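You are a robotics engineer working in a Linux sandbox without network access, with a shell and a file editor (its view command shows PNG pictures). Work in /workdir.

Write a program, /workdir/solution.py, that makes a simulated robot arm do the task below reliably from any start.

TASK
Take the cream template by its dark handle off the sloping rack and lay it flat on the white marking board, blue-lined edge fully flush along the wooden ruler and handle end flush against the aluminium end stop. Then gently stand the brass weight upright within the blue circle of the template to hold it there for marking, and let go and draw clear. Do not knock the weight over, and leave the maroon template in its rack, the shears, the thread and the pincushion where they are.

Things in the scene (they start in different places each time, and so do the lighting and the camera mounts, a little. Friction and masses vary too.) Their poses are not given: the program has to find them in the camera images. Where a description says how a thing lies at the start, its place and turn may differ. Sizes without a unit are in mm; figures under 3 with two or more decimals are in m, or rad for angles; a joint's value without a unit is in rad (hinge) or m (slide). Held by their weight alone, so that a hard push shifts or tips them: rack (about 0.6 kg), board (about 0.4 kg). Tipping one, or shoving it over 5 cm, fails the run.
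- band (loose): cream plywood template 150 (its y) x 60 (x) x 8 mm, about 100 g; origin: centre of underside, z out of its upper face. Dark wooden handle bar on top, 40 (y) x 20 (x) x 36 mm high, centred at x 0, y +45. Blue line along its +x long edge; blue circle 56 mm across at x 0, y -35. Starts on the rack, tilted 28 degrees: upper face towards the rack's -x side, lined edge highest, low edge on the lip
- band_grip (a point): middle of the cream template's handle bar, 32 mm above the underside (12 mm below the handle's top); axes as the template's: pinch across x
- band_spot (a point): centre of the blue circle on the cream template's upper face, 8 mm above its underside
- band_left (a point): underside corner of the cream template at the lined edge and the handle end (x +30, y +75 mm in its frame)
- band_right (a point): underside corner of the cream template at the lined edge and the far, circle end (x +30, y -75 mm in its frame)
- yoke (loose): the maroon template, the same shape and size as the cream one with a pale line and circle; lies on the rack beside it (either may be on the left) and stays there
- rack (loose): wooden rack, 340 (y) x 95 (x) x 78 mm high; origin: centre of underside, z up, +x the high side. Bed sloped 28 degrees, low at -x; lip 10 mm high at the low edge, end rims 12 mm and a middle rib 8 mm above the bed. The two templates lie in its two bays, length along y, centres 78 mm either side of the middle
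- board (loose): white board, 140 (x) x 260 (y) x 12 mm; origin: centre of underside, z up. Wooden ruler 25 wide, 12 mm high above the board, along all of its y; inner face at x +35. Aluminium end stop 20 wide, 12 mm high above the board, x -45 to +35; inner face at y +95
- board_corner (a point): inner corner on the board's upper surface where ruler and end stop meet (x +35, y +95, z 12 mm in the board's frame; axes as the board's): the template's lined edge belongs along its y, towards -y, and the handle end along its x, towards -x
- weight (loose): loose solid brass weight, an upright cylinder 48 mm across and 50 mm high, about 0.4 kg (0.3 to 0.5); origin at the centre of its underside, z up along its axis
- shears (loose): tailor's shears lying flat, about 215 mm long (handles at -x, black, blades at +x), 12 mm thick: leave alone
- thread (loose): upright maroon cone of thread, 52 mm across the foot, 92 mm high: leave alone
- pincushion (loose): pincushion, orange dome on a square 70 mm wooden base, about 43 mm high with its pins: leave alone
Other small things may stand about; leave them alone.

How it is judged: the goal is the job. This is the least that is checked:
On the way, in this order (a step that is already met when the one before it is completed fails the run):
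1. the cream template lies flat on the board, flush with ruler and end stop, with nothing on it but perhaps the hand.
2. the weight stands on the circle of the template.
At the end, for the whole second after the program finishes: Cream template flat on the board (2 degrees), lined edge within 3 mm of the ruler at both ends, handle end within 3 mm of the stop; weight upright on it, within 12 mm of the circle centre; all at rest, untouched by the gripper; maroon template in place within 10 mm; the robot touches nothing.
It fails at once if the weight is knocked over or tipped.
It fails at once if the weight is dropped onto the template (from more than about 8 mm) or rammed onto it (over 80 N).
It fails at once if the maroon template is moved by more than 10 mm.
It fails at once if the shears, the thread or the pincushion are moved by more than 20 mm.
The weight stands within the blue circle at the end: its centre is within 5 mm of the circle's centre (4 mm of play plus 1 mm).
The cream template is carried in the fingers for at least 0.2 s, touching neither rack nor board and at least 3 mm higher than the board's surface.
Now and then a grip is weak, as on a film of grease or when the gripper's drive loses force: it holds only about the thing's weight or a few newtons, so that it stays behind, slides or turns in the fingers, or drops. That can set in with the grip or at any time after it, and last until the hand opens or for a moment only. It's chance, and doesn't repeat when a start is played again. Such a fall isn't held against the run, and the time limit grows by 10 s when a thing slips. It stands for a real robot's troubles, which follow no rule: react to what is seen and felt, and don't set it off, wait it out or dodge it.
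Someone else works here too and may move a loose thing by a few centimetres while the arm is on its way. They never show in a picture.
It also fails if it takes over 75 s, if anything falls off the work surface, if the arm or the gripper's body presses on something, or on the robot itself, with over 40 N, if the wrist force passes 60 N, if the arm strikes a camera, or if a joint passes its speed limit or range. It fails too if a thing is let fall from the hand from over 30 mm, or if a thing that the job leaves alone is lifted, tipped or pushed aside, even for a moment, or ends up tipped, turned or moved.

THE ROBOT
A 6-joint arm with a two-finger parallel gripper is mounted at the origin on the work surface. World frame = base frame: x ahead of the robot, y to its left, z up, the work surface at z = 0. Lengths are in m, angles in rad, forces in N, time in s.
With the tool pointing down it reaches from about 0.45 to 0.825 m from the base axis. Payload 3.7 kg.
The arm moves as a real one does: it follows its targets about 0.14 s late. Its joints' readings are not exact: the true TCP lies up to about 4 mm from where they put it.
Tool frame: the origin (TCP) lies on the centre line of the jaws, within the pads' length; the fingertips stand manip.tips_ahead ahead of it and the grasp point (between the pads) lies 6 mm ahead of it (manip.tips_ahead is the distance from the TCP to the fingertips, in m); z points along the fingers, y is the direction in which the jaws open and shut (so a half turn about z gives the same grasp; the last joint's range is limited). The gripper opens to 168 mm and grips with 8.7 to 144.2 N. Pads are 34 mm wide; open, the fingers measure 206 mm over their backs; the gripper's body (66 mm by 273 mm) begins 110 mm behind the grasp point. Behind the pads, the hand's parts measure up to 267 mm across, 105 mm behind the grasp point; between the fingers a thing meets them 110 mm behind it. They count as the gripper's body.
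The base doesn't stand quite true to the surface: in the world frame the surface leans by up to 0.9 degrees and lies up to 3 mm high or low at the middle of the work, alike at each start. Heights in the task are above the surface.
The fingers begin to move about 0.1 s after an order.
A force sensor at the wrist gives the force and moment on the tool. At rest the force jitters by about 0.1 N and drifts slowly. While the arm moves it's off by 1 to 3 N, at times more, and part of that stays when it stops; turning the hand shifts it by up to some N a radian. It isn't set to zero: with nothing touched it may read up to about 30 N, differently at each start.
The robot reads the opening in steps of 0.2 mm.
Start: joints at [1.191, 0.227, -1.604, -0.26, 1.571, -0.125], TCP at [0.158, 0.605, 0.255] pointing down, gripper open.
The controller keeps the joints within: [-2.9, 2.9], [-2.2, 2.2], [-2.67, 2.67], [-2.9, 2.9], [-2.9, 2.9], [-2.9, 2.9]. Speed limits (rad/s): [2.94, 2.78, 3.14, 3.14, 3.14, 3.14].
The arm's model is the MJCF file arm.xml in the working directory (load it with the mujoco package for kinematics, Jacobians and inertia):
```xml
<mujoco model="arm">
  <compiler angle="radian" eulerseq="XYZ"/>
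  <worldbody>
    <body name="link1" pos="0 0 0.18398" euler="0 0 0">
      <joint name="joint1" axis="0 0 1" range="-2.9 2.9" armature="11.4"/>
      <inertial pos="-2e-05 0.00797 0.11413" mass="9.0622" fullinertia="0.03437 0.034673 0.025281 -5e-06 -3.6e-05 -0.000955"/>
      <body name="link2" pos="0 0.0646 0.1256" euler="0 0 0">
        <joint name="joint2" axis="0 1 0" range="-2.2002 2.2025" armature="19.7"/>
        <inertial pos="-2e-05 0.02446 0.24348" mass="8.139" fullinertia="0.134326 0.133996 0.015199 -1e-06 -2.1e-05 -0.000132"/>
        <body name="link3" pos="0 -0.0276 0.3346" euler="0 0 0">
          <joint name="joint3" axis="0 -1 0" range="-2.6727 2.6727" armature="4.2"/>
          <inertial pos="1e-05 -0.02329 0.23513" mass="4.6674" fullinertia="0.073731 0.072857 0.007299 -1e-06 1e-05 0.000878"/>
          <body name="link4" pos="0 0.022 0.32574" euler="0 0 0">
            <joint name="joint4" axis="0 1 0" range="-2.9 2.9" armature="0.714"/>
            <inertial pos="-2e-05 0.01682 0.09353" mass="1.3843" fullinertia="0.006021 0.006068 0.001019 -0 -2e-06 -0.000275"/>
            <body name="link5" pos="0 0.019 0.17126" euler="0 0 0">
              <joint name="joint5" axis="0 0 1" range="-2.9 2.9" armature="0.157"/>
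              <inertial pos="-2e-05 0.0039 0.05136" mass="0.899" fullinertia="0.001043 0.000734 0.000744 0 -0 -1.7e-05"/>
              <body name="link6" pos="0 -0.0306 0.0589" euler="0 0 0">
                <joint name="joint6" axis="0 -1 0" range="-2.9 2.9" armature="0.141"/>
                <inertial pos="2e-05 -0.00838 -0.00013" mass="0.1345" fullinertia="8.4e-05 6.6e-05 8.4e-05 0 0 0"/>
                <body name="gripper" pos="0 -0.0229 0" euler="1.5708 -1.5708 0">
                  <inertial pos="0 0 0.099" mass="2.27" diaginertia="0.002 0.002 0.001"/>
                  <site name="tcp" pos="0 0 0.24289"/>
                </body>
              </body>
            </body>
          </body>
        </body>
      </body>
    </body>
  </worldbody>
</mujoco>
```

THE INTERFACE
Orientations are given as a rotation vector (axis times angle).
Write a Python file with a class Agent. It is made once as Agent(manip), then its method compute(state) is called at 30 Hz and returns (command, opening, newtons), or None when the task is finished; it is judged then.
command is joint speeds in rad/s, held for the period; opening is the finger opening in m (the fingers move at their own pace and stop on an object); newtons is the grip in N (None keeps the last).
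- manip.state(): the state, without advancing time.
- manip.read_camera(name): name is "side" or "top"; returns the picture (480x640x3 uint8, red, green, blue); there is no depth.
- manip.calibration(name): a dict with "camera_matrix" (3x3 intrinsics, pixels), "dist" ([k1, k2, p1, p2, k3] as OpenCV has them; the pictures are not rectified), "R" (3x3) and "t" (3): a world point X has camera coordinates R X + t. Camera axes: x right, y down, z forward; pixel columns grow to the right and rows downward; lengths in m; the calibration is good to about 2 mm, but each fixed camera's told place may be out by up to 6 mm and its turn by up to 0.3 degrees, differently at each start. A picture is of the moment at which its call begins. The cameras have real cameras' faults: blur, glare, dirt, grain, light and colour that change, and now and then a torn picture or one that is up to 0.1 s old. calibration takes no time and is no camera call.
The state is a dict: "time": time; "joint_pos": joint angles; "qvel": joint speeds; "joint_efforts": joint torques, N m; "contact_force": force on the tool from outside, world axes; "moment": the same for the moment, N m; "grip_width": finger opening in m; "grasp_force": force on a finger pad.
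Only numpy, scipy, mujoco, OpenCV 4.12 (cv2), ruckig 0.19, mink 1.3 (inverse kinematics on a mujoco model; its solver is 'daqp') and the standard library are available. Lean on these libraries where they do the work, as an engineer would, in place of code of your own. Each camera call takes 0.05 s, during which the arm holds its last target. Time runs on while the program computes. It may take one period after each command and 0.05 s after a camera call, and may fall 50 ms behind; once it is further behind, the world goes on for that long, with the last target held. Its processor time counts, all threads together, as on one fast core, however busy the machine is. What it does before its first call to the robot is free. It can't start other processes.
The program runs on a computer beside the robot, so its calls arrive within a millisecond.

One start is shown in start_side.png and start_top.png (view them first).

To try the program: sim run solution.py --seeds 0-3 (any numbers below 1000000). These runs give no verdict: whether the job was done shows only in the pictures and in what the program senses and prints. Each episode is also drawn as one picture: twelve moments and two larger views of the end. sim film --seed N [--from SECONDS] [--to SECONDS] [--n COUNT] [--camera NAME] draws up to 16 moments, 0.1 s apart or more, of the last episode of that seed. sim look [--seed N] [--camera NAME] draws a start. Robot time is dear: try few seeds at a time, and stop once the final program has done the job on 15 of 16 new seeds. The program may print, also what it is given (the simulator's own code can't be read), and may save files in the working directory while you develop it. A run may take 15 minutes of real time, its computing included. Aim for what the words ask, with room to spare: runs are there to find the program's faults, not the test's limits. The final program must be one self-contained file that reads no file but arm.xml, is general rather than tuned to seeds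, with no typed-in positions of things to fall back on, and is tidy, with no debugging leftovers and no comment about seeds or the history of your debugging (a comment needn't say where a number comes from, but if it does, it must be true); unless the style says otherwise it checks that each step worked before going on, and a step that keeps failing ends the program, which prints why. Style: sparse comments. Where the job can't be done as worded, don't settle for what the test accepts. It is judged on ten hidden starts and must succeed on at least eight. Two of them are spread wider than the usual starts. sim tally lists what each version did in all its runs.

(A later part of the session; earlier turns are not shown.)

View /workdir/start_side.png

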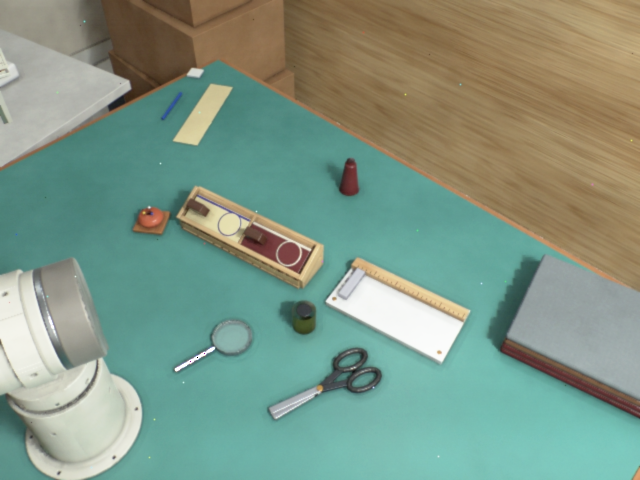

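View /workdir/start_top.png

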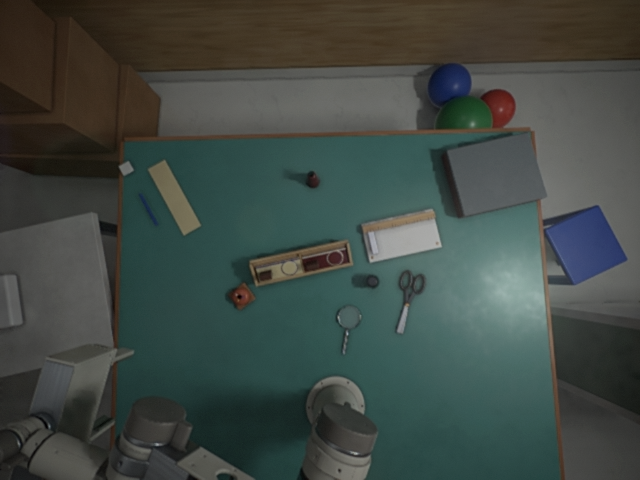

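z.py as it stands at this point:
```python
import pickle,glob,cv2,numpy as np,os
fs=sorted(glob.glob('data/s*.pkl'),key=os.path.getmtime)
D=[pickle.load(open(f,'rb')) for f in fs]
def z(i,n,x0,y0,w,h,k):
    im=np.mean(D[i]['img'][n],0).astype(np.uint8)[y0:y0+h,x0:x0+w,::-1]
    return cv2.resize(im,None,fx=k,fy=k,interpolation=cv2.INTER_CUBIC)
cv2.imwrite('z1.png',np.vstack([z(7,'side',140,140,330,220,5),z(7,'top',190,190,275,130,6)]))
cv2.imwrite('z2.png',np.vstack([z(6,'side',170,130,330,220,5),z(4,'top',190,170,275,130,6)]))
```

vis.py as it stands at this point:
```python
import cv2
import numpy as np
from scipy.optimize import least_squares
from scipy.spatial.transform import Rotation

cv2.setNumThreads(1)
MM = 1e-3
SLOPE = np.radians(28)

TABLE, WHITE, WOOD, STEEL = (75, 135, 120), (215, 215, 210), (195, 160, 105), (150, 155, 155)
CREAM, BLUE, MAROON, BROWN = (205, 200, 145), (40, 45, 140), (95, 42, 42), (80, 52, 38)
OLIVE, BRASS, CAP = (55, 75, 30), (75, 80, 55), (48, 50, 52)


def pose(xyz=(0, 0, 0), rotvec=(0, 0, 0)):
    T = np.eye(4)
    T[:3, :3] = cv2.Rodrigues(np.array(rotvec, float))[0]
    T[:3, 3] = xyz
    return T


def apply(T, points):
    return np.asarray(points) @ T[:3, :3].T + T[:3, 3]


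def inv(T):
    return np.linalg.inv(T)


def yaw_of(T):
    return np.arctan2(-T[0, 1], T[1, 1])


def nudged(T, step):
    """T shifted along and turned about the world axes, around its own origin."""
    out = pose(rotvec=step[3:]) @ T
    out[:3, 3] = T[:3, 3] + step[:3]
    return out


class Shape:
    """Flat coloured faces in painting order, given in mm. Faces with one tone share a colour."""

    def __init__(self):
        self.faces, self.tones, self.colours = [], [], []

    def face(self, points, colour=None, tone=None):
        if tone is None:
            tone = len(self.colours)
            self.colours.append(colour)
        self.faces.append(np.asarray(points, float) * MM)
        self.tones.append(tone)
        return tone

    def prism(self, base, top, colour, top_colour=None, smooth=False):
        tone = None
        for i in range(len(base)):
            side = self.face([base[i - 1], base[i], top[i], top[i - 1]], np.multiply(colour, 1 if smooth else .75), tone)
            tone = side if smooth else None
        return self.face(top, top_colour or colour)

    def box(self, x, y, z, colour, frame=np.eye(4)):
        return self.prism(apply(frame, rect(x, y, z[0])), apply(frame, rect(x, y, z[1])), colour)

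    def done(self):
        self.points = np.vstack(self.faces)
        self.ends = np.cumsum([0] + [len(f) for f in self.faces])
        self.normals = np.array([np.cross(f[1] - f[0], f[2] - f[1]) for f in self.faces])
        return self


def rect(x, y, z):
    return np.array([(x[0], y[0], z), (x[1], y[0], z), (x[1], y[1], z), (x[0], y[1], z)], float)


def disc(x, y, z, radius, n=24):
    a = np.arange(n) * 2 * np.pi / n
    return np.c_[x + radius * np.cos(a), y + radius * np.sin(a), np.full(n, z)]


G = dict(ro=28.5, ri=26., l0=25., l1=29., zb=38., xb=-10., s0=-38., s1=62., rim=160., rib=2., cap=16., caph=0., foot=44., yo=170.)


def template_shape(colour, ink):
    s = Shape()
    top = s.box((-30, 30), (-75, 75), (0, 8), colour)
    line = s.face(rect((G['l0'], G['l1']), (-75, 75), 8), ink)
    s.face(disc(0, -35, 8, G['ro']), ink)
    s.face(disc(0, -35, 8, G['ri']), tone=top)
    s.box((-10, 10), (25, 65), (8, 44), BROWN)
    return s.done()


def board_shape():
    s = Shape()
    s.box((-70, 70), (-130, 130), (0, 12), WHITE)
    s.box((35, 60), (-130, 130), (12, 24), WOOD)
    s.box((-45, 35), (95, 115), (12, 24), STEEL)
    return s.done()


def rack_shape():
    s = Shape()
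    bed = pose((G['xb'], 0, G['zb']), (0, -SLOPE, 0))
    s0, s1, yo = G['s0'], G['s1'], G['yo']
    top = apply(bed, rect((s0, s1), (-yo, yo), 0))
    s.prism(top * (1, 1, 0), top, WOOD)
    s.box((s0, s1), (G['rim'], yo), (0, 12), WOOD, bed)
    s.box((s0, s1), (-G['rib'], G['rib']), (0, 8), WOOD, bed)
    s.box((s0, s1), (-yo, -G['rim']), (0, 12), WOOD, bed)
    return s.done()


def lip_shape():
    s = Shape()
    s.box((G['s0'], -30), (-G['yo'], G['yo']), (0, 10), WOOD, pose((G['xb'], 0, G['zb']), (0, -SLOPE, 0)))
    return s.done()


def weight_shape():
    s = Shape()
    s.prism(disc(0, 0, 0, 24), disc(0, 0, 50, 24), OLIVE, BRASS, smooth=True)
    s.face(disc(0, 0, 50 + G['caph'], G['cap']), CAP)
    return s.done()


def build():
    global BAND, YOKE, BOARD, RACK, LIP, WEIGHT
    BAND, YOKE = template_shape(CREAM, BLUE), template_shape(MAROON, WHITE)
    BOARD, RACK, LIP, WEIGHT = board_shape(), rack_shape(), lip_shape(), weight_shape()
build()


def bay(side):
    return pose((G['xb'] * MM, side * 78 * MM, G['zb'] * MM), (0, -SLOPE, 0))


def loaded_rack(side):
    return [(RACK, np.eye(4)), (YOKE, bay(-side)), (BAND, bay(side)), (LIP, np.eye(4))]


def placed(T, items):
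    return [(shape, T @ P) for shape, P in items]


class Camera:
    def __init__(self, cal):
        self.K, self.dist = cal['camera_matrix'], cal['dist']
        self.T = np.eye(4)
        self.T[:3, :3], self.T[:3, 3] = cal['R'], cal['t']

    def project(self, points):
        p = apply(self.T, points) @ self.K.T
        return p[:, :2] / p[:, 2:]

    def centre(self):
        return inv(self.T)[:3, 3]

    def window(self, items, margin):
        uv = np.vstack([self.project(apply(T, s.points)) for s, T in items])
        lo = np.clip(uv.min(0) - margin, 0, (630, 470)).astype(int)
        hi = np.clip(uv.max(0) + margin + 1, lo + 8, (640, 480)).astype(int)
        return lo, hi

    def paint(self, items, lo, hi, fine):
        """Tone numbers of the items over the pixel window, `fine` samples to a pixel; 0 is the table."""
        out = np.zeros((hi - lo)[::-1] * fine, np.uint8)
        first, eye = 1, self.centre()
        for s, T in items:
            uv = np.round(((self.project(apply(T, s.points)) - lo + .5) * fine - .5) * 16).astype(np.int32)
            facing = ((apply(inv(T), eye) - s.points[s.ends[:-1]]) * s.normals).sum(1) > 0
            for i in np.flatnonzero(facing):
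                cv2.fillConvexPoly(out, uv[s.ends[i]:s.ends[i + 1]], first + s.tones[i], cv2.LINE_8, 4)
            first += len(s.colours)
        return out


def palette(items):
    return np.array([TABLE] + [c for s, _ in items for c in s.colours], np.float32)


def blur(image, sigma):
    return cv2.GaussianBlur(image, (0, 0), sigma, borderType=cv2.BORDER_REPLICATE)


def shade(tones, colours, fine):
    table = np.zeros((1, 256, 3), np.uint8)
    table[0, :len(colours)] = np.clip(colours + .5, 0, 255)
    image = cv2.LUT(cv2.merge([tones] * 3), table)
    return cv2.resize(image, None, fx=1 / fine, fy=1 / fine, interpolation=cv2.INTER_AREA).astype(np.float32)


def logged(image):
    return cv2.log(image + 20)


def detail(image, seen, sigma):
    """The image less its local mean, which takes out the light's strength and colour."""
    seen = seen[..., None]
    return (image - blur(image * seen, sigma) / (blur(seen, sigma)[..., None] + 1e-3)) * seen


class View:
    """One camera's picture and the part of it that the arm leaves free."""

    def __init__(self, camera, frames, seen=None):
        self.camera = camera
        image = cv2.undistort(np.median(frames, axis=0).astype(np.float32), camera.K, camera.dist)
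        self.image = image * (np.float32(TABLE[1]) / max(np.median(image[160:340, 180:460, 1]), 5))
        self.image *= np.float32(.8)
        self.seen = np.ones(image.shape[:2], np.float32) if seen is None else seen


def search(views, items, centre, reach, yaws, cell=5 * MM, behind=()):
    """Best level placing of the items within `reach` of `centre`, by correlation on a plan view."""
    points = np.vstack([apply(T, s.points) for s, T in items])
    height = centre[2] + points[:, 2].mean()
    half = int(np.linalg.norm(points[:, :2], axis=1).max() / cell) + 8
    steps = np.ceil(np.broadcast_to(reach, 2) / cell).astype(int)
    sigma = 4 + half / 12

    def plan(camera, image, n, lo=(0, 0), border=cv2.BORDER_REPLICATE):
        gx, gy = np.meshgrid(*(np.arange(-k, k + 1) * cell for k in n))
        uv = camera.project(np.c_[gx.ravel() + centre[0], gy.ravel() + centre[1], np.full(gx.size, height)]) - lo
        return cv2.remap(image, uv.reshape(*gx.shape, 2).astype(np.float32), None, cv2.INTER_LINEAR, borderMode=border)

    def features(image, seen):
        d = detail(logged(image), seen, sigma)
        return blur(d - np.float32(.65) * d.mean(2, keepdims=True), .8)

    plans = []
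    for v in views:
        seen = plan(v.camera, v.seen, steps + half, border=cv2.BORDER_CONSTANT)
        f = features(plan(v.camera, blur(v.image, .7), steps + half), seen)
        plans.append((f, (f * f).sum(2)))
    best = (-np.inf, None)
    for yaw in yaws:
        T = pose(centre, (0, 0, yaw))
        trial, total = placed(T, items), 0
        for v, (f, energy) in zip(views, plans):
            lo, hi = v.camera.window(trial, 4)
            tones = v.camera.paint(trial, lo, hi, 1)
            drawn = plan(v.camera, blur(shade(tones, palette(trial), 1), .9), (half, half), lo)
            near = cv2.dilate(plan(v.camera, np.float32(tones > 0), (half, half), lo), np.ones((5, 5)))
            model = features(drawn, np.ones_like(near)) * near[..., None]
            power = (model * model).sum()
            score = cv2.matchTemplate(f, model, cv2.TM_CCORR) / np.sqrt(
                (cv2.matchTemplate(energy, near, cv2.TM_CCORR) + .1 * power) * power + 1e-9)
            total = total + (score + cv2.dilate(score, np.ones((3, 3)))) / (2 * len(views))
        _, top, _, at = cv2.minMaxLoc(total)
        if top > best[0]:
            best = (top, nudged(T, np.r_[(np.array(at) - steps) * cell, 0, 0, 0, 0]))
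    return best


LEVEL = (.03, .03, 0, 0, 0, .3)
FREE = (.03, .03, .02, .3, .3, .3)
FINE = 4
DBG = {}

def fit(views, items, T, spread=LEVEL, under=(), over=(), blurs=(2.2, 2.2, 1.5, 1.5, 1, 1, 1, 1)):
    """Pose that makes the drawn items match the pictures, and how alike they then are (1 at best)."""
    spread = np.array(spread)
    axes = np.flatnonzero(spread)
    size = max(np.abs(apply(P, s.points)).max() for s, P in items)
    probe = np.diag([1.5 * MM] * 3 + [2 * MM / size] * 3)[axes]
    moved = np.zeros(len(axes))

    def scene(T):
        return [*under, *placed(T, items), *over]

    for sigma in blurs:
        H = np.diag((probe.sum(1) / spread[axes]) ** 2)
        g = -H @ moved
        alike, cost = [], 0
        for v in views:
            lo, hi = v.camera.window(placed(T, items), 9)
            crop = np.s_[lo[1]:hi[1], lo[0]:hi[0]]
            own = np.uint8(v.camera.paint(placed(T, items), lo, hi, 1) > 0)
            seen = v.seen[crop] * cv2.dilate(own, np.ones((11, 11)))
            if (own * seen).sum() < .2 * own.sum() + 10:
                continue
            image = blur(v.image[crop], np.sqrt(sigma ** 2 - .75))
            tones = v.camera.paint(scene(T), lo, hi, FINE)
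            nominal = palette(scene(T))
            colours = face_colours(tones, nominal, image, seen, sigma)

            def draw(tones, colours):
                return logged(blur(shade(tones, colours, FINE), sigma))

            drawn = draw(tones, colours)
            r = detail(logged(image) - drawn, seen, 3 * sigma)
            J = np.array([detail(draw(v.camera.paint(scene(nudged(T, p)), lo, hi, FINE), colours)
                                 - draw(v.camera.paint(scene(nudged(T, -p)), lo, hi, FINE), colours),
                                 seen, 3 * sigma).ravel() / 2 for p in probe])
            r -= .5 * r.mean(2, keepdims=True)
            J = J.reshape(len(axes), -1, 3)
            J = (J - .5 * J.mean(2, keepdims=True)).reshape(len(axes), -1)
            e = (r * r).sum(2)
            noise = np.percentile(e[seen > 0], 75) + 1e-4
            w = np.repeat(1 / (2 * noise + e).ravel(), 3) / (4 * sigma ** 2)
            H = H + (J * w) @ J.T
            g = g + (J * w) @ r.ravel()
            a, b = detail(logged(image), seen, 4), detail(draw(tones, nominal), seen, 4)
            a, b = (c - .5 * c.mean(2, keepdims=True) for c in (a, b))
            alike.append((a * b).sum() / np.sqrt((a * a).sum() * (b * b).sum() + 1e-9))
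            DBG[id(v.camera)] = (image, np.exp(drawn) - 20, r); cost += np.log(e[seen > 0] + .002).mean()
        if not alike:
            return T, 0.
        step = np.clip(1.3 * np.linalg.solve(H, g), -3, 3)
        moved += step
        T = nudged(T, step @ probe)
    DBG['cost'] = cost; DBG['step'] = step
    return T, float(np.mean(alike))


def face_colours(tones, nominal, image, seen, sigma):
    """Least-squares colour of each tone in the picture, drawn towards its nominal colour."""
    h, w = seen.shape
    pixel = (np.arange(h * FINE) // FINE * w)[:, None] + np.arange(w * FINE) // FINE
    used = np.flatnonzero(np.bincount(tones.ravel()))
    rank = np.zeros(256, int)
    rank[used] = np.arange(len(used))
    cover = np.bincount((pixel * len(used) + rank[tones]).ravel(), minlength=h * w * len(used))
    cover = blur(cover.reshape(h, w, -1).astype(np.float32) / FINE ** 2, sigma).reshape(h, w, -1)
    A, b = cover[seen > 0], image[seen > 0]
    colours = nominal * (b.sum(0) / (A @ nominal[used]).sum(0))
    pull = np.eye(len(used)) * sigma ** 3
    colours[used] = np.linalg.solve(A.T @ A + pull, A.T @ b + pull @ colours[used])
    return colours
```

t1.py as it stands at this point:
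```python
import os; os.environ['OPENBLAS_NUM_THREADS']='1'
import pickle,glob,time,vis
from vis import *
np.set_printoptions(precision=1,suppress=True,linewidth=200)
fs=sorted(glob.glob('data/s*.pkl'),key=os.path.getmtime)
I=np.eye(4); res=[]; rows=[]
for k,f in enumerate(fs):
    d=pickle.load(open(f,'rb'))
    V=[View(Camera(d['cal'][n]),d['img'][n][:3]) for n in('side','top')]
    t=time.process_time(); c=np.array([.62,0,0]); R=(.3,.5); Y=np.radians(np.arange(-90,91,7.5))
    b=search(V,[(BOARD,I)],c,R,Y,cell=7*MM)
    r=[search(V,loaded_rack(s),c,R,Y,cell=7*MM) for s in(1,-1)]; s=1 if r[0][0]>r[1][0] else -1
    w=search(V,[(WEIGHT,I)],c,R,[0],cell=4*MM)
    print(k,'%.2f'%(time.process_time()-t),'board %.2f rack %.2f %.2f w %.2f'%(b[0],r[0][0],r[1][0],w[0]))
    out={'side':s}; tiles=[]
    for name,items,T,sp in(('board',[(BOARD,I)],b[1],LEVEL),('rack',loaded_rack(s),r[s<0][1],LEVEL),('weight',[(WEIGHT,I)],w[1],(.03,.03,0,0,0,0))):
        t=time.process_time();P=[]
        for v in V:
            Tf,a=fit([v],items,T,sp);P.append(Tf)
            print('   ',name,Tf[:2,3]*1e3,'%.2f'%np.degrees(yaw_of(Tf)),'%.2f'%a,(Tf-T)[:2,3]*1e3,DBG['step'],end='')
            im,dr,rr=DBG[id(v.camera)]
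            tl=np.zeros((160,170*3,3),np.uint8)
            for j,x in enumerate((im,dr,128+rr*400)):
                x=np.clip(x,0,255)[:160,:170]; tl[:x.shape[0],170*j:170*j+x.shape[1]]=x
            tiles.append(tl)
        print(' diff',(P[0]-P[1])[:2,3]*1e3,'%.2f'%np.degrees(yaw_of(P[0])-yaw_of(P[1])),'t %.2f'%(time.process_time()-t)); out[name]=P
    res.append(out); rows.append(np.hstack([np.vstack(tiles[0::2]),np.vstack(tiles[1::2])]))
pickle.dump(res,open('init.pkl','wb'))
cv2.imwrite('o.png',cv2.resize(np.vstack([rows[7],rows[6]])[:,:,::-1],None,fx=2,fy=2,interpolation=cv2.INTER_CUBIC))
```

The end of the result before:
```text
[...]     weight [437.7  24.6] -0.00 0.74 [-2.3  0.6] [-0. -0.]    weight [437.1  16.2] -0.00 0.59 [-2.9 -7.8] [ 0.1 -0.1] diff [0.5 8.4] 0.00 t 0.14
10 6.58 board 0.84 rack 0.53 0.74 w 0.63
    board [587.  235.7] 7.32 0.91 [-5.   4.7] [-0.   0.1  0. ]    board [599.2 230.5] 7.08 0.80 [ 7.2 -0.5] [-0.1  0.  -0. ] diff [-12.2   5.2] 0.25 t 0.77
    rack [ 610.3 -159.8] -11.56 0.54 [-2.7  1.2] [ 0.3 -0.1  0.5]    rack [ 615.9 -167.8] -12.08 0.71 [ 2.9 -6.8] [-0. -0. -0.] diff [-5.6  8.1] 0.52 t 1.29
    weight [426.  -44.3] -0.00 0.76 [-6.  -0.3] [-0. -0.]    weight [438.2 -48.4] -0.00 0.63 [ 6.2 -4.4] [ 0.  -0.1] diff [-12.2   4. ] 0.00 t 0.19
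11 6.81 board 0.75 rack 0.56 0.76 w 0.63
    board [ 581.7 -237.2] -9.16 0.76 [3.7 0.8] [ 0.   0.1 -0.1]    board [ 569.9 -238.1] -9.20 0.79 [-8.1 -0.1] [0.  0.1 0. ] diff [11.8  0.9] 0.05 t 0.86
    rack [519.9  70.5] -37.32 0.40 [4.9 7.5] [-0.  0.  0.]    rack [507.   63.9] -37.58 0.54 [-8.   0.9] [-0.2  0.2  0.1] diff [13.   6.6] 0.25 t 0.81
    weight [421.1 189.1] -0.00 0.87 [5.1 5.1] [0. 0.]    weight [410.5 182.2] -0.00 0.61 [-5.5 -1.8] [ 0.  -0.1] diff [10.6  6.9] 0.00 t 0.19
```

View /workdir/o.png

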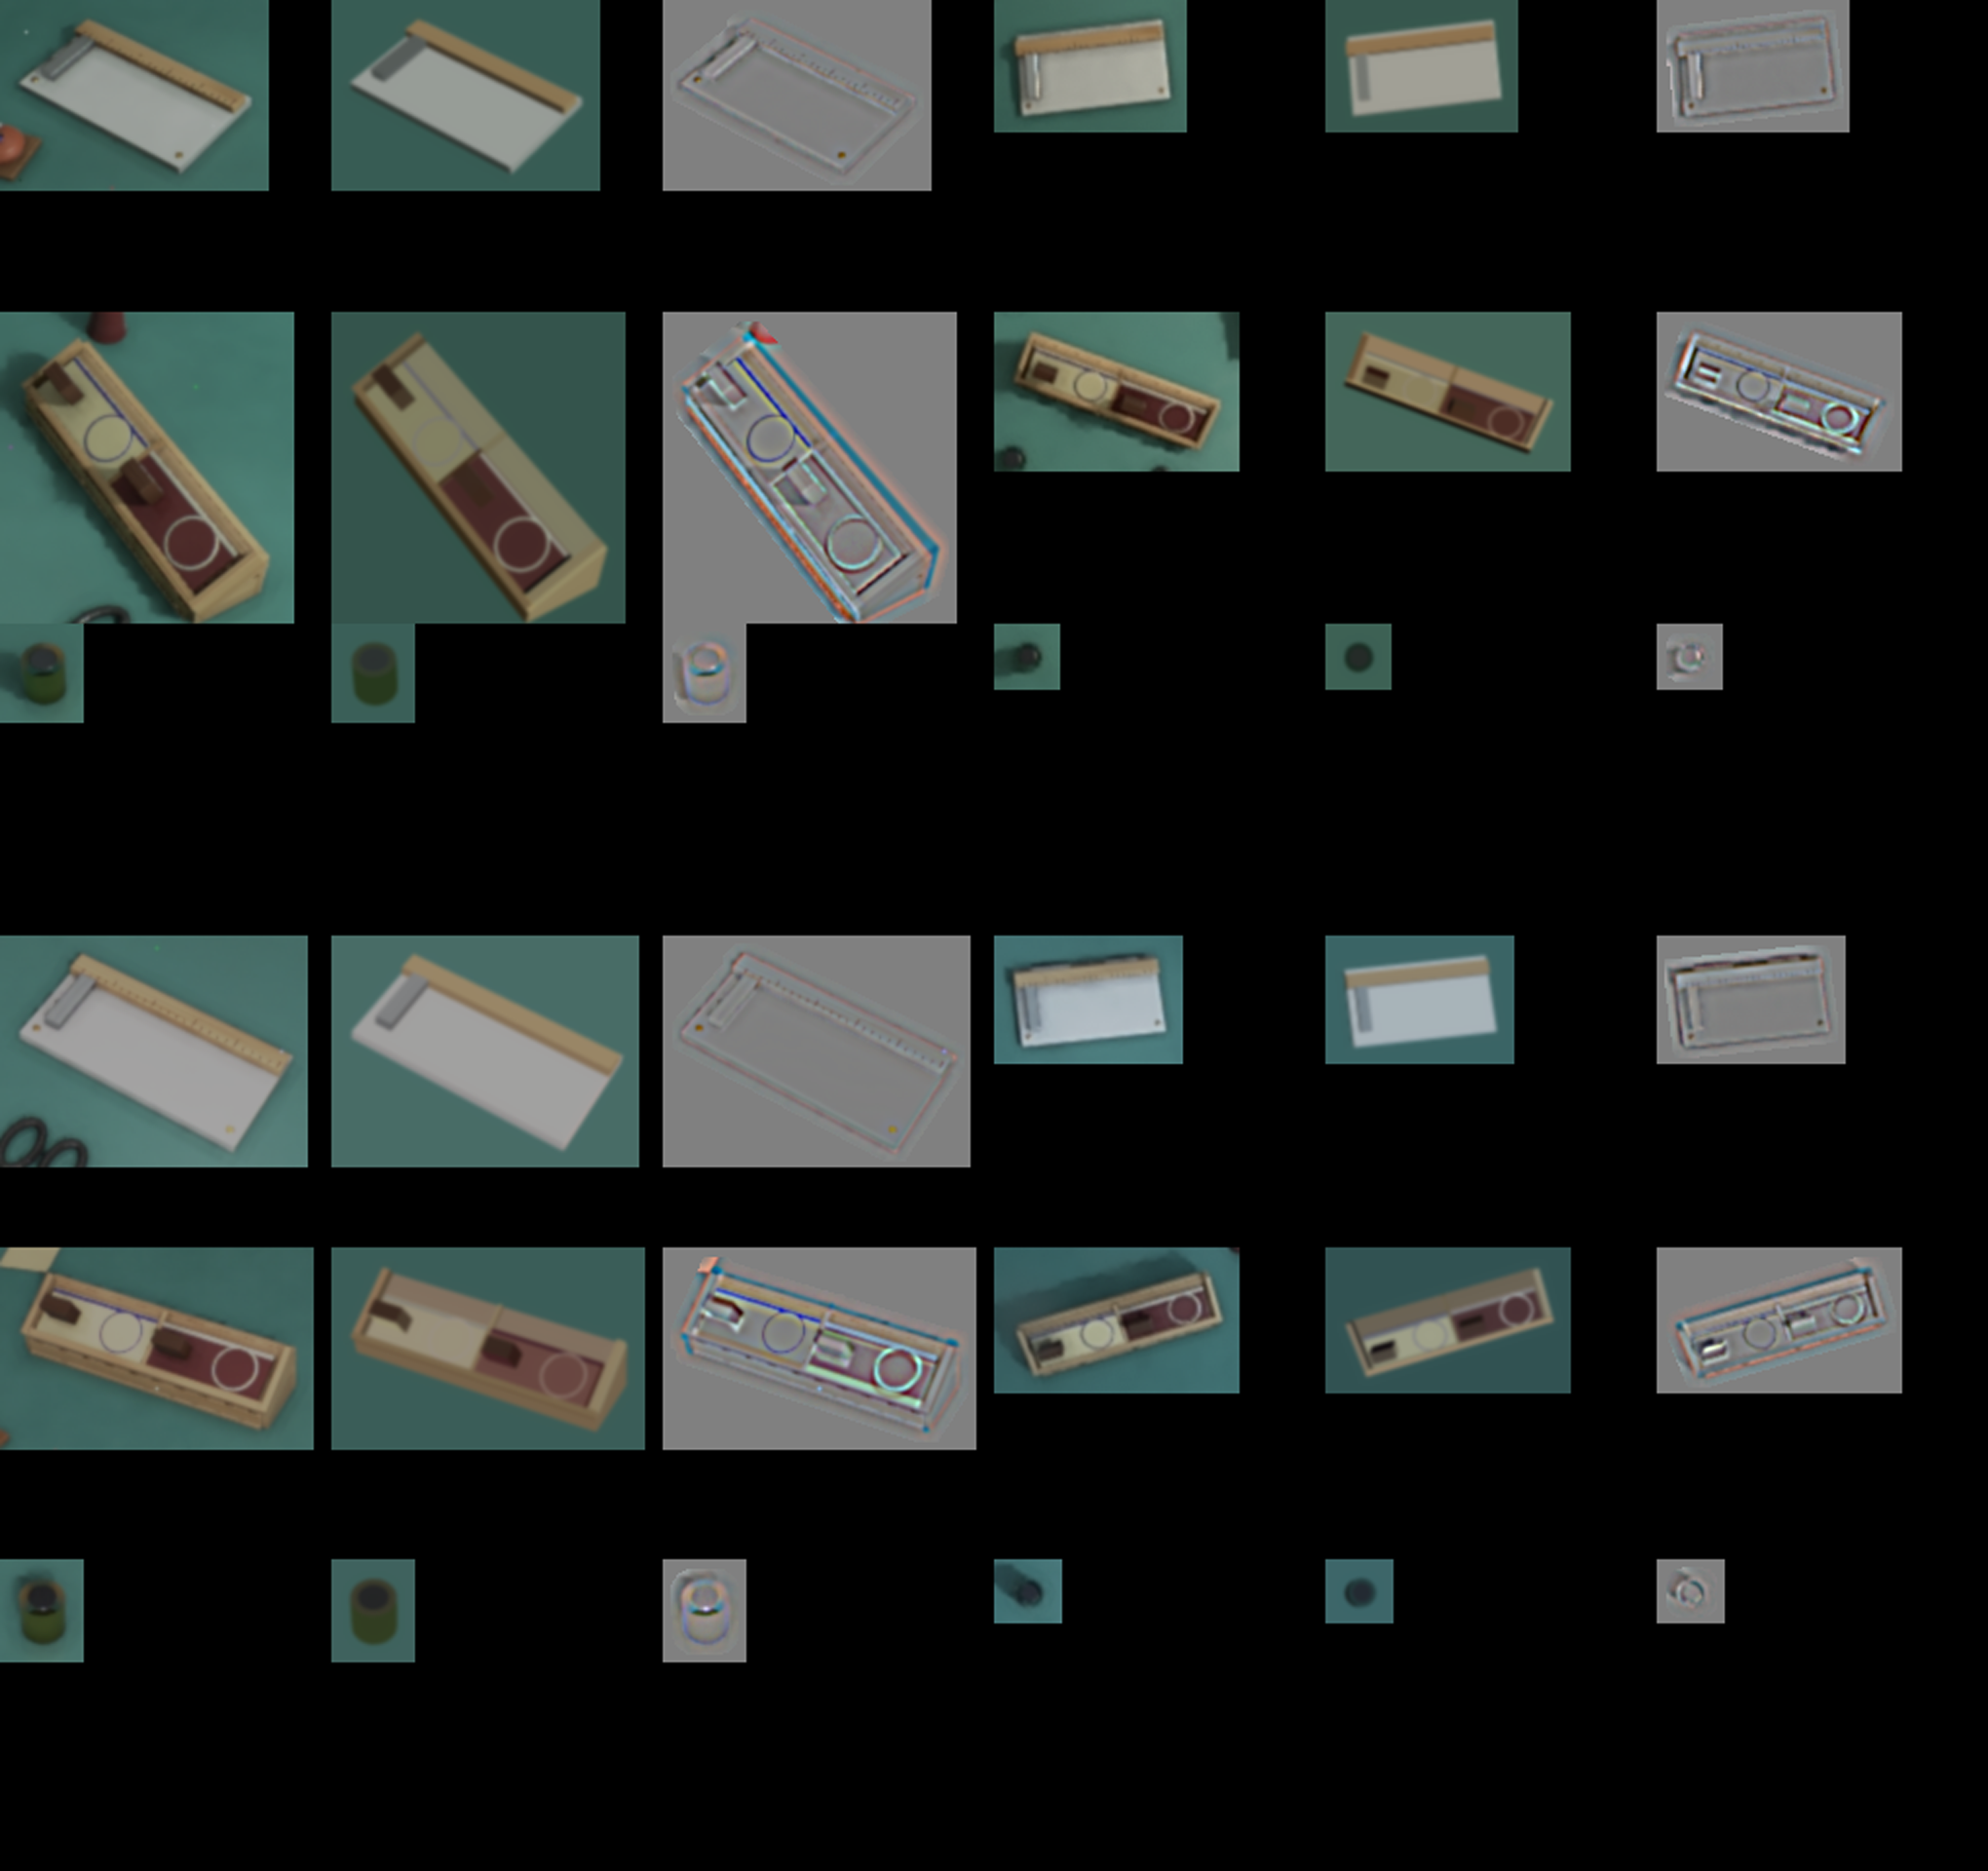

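```bash
cd /workdir; cat > z.py <<'E'
import pickle,glob,cv2,numpy as np,os
fs=sorted(glob.glob('data/s*.pkl'),key=os.path.getmtime)
D=[pickle.load(open(f,'rb')) for f in fs]
def z(i,n,x0,y0,w,h,k,g=1):
    im=np.clip(np.mean(D[i]['img'][n],0)*g,0,255).astype(np.uint8)[y0:y0+h,x0:x0+w,::-1]
    return cv2.resize(im,None,fx=k,fy=k,interpolation=cv2.INTER_LANCZOS4)
cv2.imwrite('z1.png',np.vstack([np.hstack([z(4,'side',290,195,180,120,5,1.5),z(11,'side',220,155,180,120,5)]),np.hstack([z(10,'side',300,230,180,120,5),z(11,'side',220,200,180,120,5)]),np.hstack([z(9,'side',310,285,180,120,5,1.6),z(3,'side',290,285,180,120,5,1.6)])]))
E
python z.py
```

View /workdir/z1.png

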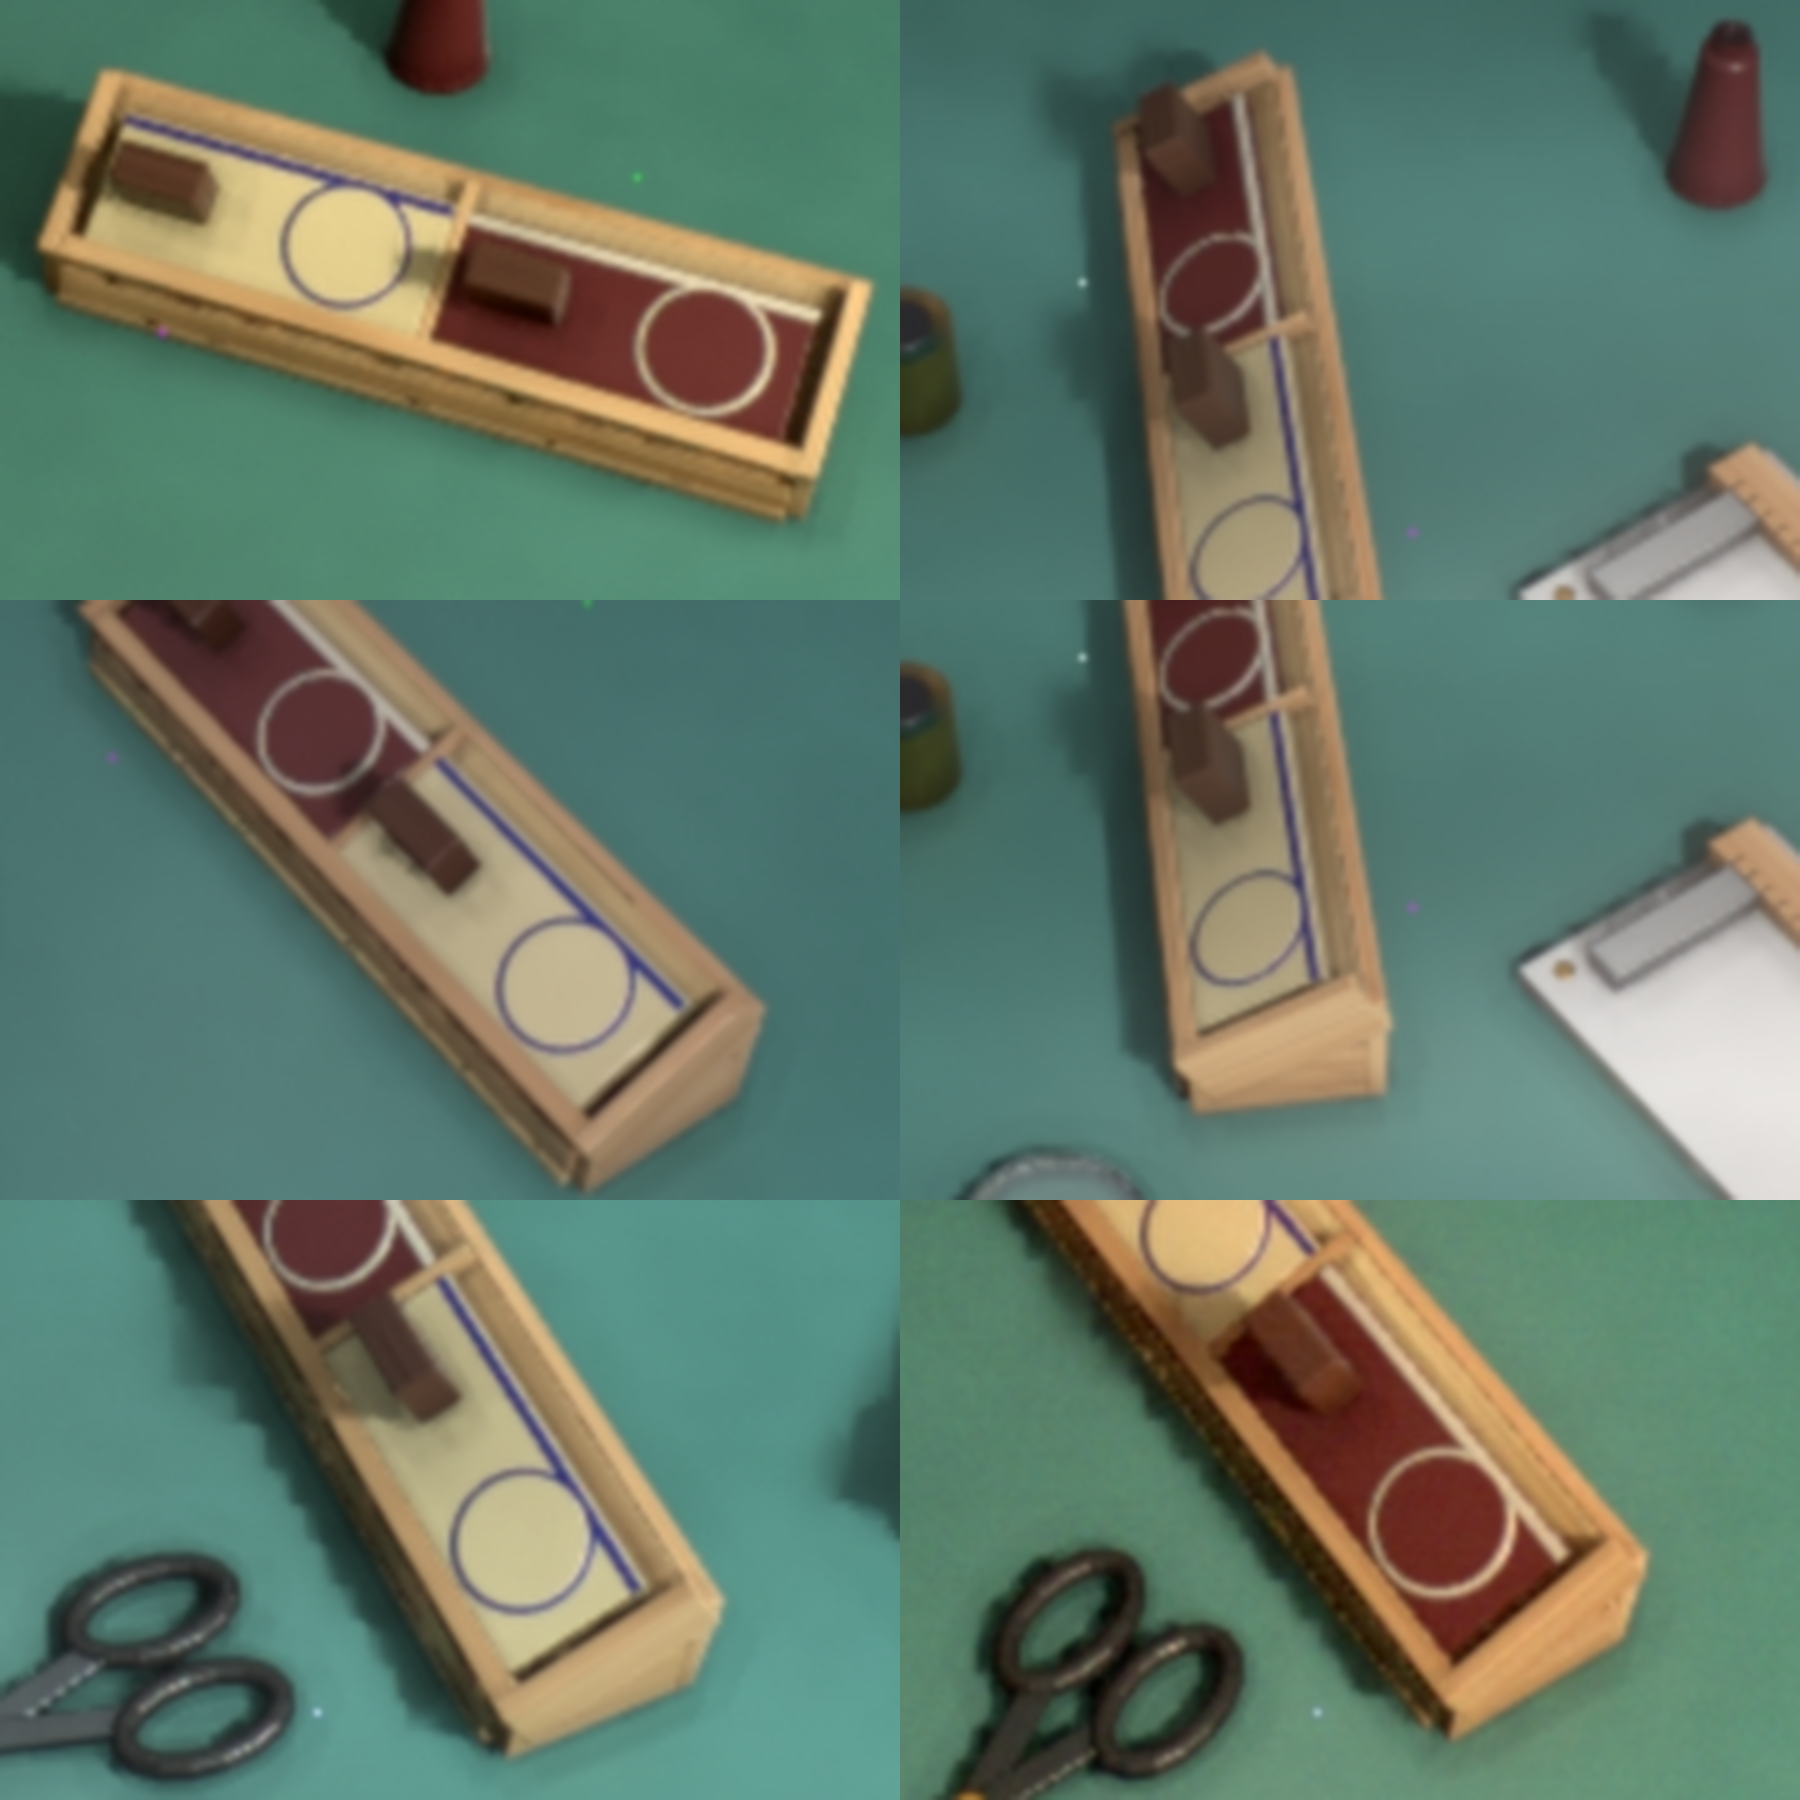

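```bash
cd /workdir; python - <<'E'
import re
s=open('vis.py').read()
s=s.replace("s0=-38., s1=62., rim=160., rib=2., cap=16., caph=0., foot=44., yo=170.","s0=-39., s1=46., rim=160., rib=2.5, cap=16., caph=0., foot=-40., yo=170., b0=31., b1=43., bz=65., yc=78., rx=0.").replace("zb=38., xb=-10.","zb=42., xb=-7.")
s=s.replace("""    s.prism(top * (1, 1, 0), top, WOOD)
""","""    s.box((G['b0'], G['b1']), (-yo, yo), (0, G['bz']), WOOD)
    s.prism(rect((G['foot'], G['b0']), (-yo, yo), 0), top, WOOD)
""").replace("side * 78 * MM","side * G['yc'] * MM").replace("disc(0, -35,","disc(G['rx'], -35,")
open('vis.py','w').write(s)
E
cat > geo.py <<'E'
import os; os.environ['OPENBLAS_NUM_THREADS']='1'
import pickle,glob,time,vis,multiprocessing as mp
from vis import *
np.set_printoptions(precision=1,suppress=True,linewidth=200)
fs=sorted(glob.glob('data/s*.pkl'),key=os.path.getmtime)
init=pickle.load(open('init.pkl','rb'))
VV=[]
for k,f in enumerate(fs):
    d=pickle.load(open(f,'rb'))
    V=[View(Camera(d['cal'][n]),d['img'][n]) for n in('side','top')]
    V[0].camera.T=V[0].camera.T@pose((init[k]['board'][0]-init[k]['board'][1]+init[k]['weight'][0]-init[k]['weight'][1])[:3,3]/2)
    VV.append(V)
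keys=['ro','ri','l0','l1','zb','s0','s1','rim','rib','foot','yo','b0','b1','bz','yc']
def job(a):
    k,g,Ts,sigma,free=a; s=init[k]['side']; out=[]
    for v,T in zip(VV[k],Ts):
        def sc(dg={},T=T):
            G.update(g)
            for n,x in dg.items(): G[n]+=x
            vis.build(); return placed(T,vis.loaded_rack(s))
        lo,hi=v.camera.window(sc(),9); crop=np.s_[lo[1]:hi[1],lo[0]:hi[0]]
        seen=cv2.dilate(np.float32(v.camera.paint(sc(),lo,hi,1)>0),np.ones((11,11)))
        image=blur(v.image[crop],np.sqrt(sigma**2-.6)); tones=v.camera.paint(sc(),lo,hi,4)
        col=face_colours(tones,palette(sc()),image,seen,sigma)
        dr=lambda S:logged(blur(shade(v.camera.paint(S,lo,hi,4),col,4),sigma))
        def D(x):
            x=detail(x,seen,3*sigma); return (x-.5*x.mean(2,keepdims=True))
        r=D(logged(image)-dr(sc()))
        J=[D(dr(sc({n:1}))-dr(sc({n:-1}))).ravel()/2 for n in keys]+[D(dr(sc(T=nudged(T,p)))-dr(sc(T=nudged(T,-p)))).ravel()/2 for p in PR]
        J=np.array(J); e=(r*r).sum(2); w=np.repeat(1/(2*np.percentile(e[seen>0],75)+e).ravel(),3)
        out.append(((J*w)@J.T,(J*w)@r.ravel(),e[seen>0].mean()))
    return out
PR=np.diag([1e-3,1e-3,0,0,0,.006])[[0,1,5]]
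P=[[r['rack'][1].copy()]*2 for r in init]; g=dict(G); n=len(keys)
with mp.Pool(4) as pool:
  for it,sigma in enumerate([2.5]*4+[1.7]*5+[1.1]*7):
    R=pool.map(job,[(k,g,P[k],sigma,0) for k in range(12)])
    N=n+72; H=np.eye(N)*5; b=np.zeros(N)
    for k in range(12):
        for c in range(2):
            ix=np.r_[:n,n+6*k+3*c:n+6*k+3*c+3]; H[np.ix_(ix,ix)]+=R[k][c][0]; b[ix]+=R[k][c][1]
        A=np.zeros((3,N)); A[:,n+6*k:n+6*k+3]=np.eye(3); A[:,n+6*k+3:n+6*k+6]=-np.eye(3)
        d=np.r_[(P[k][1]-P[k][0])[:2,3]*1e3,(yaw_of(P[k][1])-yaw_of(P[k][0]))/.006]; W=300 if it<6 else 5
        H+=W*A.T@A; b+=W*A.T@d
    x=np.clip(np.linalg.solve(H,b)*1.3,-3,3)
    for i,kk in enumerate(keys): g[kk]+=x[i]
    for k in range(12):
        for c in range(2): P[k][c]=nudged(P[k][c],x[n+6*k+3*c:n+6*k+3*c+3]@PR)
    print(it,'%.5f'%np.mean([[o[2] for o in r] for r in R]),{k:round(float(g[k]),1) for k in keys})
for k in range(12): print((P[k][0]-P[k][1])[:2,3]*1e3,np.degrees(yaw_of(P[k][0])-yaw_of(P[k][1])))
E
time python geo.py
```

```bash
cd /workdir; cat > ik.py <<'E'
import mujoco,numpy as np,mink,time
m=mujoco.MjModel.from_xml_path('arm.xml'); c=mink.Configuration(m)
q0=np.array([1.191,0.227,-1.604,-0.26,1.571,-0.125]); c.update(q0)
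print(c.get_transform_frame_to_world('tcp','site').as_matrix().round(3))
t=mink.FrameTask('tcp','site',1.,.3,lm_damping=0)
for r in(.3,.35,.4,.45,.6,.75,.8,.85):
  for z in(.03,.2):
    c.update(q0); T=np.array([[0,1,0,r],[1,0,0,0],[0,0,-1,z],[0,0,0,1.]])
    t.set_target(mink.SE3.from_matrix(T)); t0=time.time()
    for i in range(60):
        v=mink.solve_ik(c,[t],1.,'daqp',1e-6); c.integrate_inplace(v*min(1,.2/abs(v).max()),1.)
    print(r,z,c.q.round(2),abs(t.compute_error(c)).max().round(4),round((time.time()-t0)/60*1e3,2),[c.data.xpos[i].round(2) for i in (3,4,5)])
E
python ik.py
```

```text
0 0.00575 {'ro': 28.3, 'ri': 26.1, 'l0': 25.8, 'l1': 29.2, 'zb': 42.6, 's0': -41.5, 's1': 49.0, 'rim': 160.8, 'rib': 1.5, 'foot': -41.5, 'yo': 170.0, 'b0': 31.1, 'b1': 42.8, 'bz': 62.7, 'yc': 78.6}
1 0.00516 {'ro': 28.2, 'ri': 25.9, 'l0': 25.7, 'l1': 29.0, 'zb': 43.0, 's0': -43.0, 's1': 50.7, 'rim': 161.1, 'rib': 1.8, 'foot': -42.8, 'yo': 170.0, 'b0': 31.2, 'b1': 43.0, 'bz': 61.8, 'yc': 79.0}
2 0.00506 {'ro': 28.2, 'ri': 25.9, 'l0': 25.6, 'l1': 28.9, 'zb': 42.8, 's0': -44.1, 's1': 49.9, 'rim': 160.8, 'rib': 2.4, 'foot': -44.2, 'yo': 169.9, 'b0': 31.2, 'b1': 42.5, 'bz': 61.7, 'yc': 79.2}
3 0.00494 {'ro': 28.2, 'ri': 25.9, 'l0': 25.6, 'l1': 29.0, 'zb': 42.7, 's0': -44.6, 's1': 49.9, 'rim': 160.6, 'rib': 3.0, 'foot': -45.2, 'yo': 170.0, 'b0': 31.4, 'b1': 42.4, 'bz': 61.4, 'yc': 79.2}
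4 0.00657 {'ro': 27.9, 'ri': 25.8, 'l0': 25.6, 'l1': 29.0, 'zb': 43.4, 's0': -44.7, 's1': 50.4, 'rim': 160.7, 'rib': 3.3, 'foot': -45.0, 'yo': 169.8, 'b0': 32.4, 'b1': 42.0, 'bz': 62.2, 'yc': 79.1}
5 0.00659 {'ro': 27.9, 'ri': 25.8, 'l0': 25.6, 'l1': 29.0, 'zb': 43.6, 's0': -44.6, 's1': 50.4, 'rim': 160.7, 'rib': 3.3, 'foot': -45.0, 'yo': 169.8, 'b0': 33.5, 'b1': 41.6, 'bz': 62.7, 'yc': 79.1}
6 0.00659 {'ro': 27.9, 'ri': 25.8, 'l0': 25.5, 'l1': 28.9, 'zb': 43.7, 's0': -44.6, 's1': 50.3, 'rim': 160.6, 'rib': 3.4, 'foot': -45.2, 'yo': 169.8, 'b0': 34.9, 'b1': 41.2, 'bz': 63.2, 'yc': 79.1}
7 0.00645 {'ro': 27.8, 'ri': 25.7, 'l0': 25.4, 'l1': 28.9, 'zb': 43.9, 's0': -44.6, 's1': 50.4, 'rim': 160.5, 'rib': 3.5, 'foot': -45.1, 'yo': 169.8, 'b0': 36.0, 'b1': 41.2, 'bz': 63.2, 'yc': 79.1}
8 0.00643 {'ro': 27.8, 'ri': 25.7, 'l0': 25.3, 'l1': 28.8, 'zb': 43.8, 's0': -44.6, 's1': 50.3, 'rim': 160.4, 'rib': 3.5, 'foot': -45.1, 'yo': 169.7, 'b0': 37.1, 'b1': 41.0, 'bz': 63.3, 'yc': 79.1}
9 0.00842 {'ro': 27.6, 'ri': 25.6, 'l0': 25.3, 'l1': 28.7, 'zb': 43.9, 's0': -43.9, 's1': 50.4, 'rim': 159.9, 'rib': 3.5, 'foot': -45.5, 'yo': 169.7, 'b0': 39.0, 'b1': 40.6, 'bz': 63.4, 'yc': 78.9}
10 0.00822 {'ro': 27.5, 'ri': 25.7, 'l0': 25.2, 'l1': 28.6, 'zb': 44.1, 's0': -42.9, 's1': 50.2, 'rim': 159.4, 'rib': 3.5, 'foot': -45.9, 'yo': 169.8, 'b0': 41.0, 'b1': 40.8, 'bz': 62.8, 'yc': 78.9}
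11 0.00769 {'ro': 27.5, 'ri': 25.7, 'l0': 25.1, 'l1': 28.6, 'zb': 43.9, 's0': -41.7, 's1': 49.6, 'rim': 159.1, 'rib': 3.7, 'foot': -46.3, 'yo': 170.0, 'b0': 40.1, 'b1': 42.4, 'bz': 63.0, 'yc': 78.9}
12 0.00690 {'ro': 27.5, 'ri': 25.7, 'l0': 25.0, 'l1': 28.5, 'zb': 43.9, 's0': -40.5, 's1': 49.5, 'rim': 158.8, 'rib': 3.9, 'foot': -46.6, 'yo': 170.0, 'b0': 40.9, 'b1': 41.5, 'bz': 62.4, 'yc': 78.9}
13 0.00631 {'ro': 27.5, 'ri': 25.7, 'l0': 25.0, 'l1': 28.5, 'zb': 43.5, 's0': -39.9, 's1': 49.8, 'rim': 158.7, 'rib': 3.8, 'foot': -47.1, 'yo': 170.1, 'b0': 40.8, 'b1': 40.9, 'bz': 62.0, 'yc': 78.9}
14 0.00601 {'ro': 27.5, 'ri': 25.7, 'l0': 25.0, 'l1': 28.5, 'zb': 43.3, 's0': -39.7, 's1': 50.1, 'rim': 158.6, 'rib': 3.7, 'foot': -47.4, 'yo': 170.2, 'b0': 40.3, 'b1': 41.4, 'bz': 61.2, 'yc': 78.9}
15 0.00593 {'ro': 27.5, 'ri': 25.7, 'l0': 24.9, 'l1': 28.4, 'zb': 43.0, 's0': -39.7, 's1': 49.8, 'rim': 158.4, 'rib': 3.9, 'foot': -47.6, 'yo': 170.3, 'b0': 42.1, 'b1': 41.1, 'bz': 60.8, 'yc': 78.9}
[-1.5 -0.4] 0.21028513609863256
[0.9 0.5] 0.12307195818431635
[-1.1  2.7] 0.18312066139608782
[ 3.8 -0.8] 0.4426427750306451
[0.6 2.7] 0.609410400963043
[1.8 1.3] -0.14995092518184552
[-2.1  2.3] 0.4503764995042446
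[2.5 0.5] -0.057146996888488906
[0.9 0. ] 0.1599698669263883
[ 2.7 -0.6] 0.3323936690961746
[1.4 0.9] 0.21571835069343417
[0.7 1.4] 0.16533171230389798

real	1m19.598s
user	4m5.871s
sys	0m17.837s
```

```text
[[ 0.252  0.968 -0.     0.157]
 [ 0.968 -0.252 -0.     0.605]
 [-0.    -0.    -1.     0.255]
 [ 0.     0.     0.     1.   ]]
0.3 0.03 [-0.22 -0.12 -2.67 -0.84  1.55 -1.79] 0.1478 0.83 [array([-0.03,  0.04,  0.64]), array([0.15, 0.03, 0.37]), array([0.32, 0.01, 0.35])]
0.3 0.2 [-0.26 -0.92 -2.54 -0.05  1.57 -1.83] 0.0 0.81 [array([-0.25,  0.1 ,  0.51]), array([0.07, 0.04, 0.5 ]), array([0.24, 0.02, 0.5 ])]
0.35 0.03 [-0.2   0.06 -2.67 -1.09  1.56 -1.78] 0.0677 0.76 [array([0.03, 0.03, 0.64]), array([0.16, 0.03, 0.35]), array([0.33, 0.01, 0.33])]
0.35 0.2 [-0.22 -0.66 -2.47 -0.24  1.57 -1.8 ] 0.0 0.79 [array([-0.19,  0.08,  0.57]), array([0.12, 0.03, 0.5 ]), array([0.29, 0.01, 0.5 ])]
0.4 0.03 [-0.2   0.2  -2.64 -1.27  1.57 -1.77] 0.0 0.73 [array([0.07, 0.02, 0.64]), array([0.17, 0.03, 0.33]), array([0.34, 0.01, 0.33])]
0.4 0.2 [-0.2  -0.44 -2.37 -0.36  1.57 -1.77] 0.0 0.85 [array([-0.13,  0.06,  0.61]), array([0.17, 0.03, 0.5 ]), array([0.34, 0.01, 0.5 ])]
0.45 0.03 [-0.17  0.29 -2.48 -1.2   1.57 -1.75] 0.0 0.75 [array([0.1 , 0.02, 0.63]), array([0.22, 0.02, 0.33]), array([0.39, 0.01, 0.33])]
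0.45 0.2 [-0.17 -0.25 -2.26 -0.44  1.57 -1.75] 0.0 0.75 [array([-0.07,  0.05,  0.63]), array([0.22, 0.02, 0.5 ]), array([0.39, 0.01, 0.5 ])]
0.6 0.03 [-0.13  0.56 -1.97 -0.96  1.57 -1.7 ] 0.0 0.75 [array([0.18, 0.01, 0.59]), array([0.37, 0.01, 0.33]), array([0.54, 0.01, 0.33])]
0.6 0.2 [-0.13  0.21 -1.8  -0.45  1.57 -1.7 ] 0.0 0.89 [array([0.07, 0.03, 0.64]), array([0.37, 0.01, 0.5 ]), array([0.54, 0.01, 0.5 ])]
0.75 0.03 [-0.1   0.88 -1.35 -0.65  1.57 -1.67] 0.0 1.0 [array([0.26, 0.01, 0.52]), array([0.52, 0.01, 0.33]), array([0.69, 0.01, 0.33])]
0.75 0.2 [-0.1   0.64 -1.18 -0.25  1.57 -1.67] 0.0 0.99 [array([0.2 , 0.02, 0.58]), array([0.52, 0.01, 0.5 ]), array([0.69, 0.01, 0.5 ])]
0.8 0.03 [-0.1   1.01 -1.08 -0.52  1.57 -1.67] 0.0 1.0 [array([0.29, 0.01, 0.49]), array([0.57, 0.  , 0.33]), array([0.74, 0.01, 0.33])]
0.8 0.2 [-0.1   0.81 -0.89 -0.13  1.57 -1.67] 0.0 1.04 [array([0.25, 0.01, 0.54]), array([0.57, 0.  , 0.5 ]), array([0.74, 0.01, 0.5 ])]
0.85 0.03 [-0.09  1.18 -0.73 -0.34  1.57 -1.66] 0.0 1.14 [array([0.31, 0.01, 0.44]), array([0.62, 0.  , 0.33]), array([0.79, 0.01, 0.33])]
0.85 0.2 [-0.09  1.06 -0.45  0.07  1.57 -1.66] 0.0 1.35 [array([0.29, 0.01, 0.47]), array([0.62, 0.  , 0.5 ]), array([0.79, 0.01, 0.5 ])]
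/workdir/ik.py:11: RuntimeWarning: divide by zero encountered in scalar divide
  v=mink.solve_ik(c,[t],1.,'daqp',1e-6); c.integrate_inplace(v*min(1,.2/abs(v).max()),1.)
```

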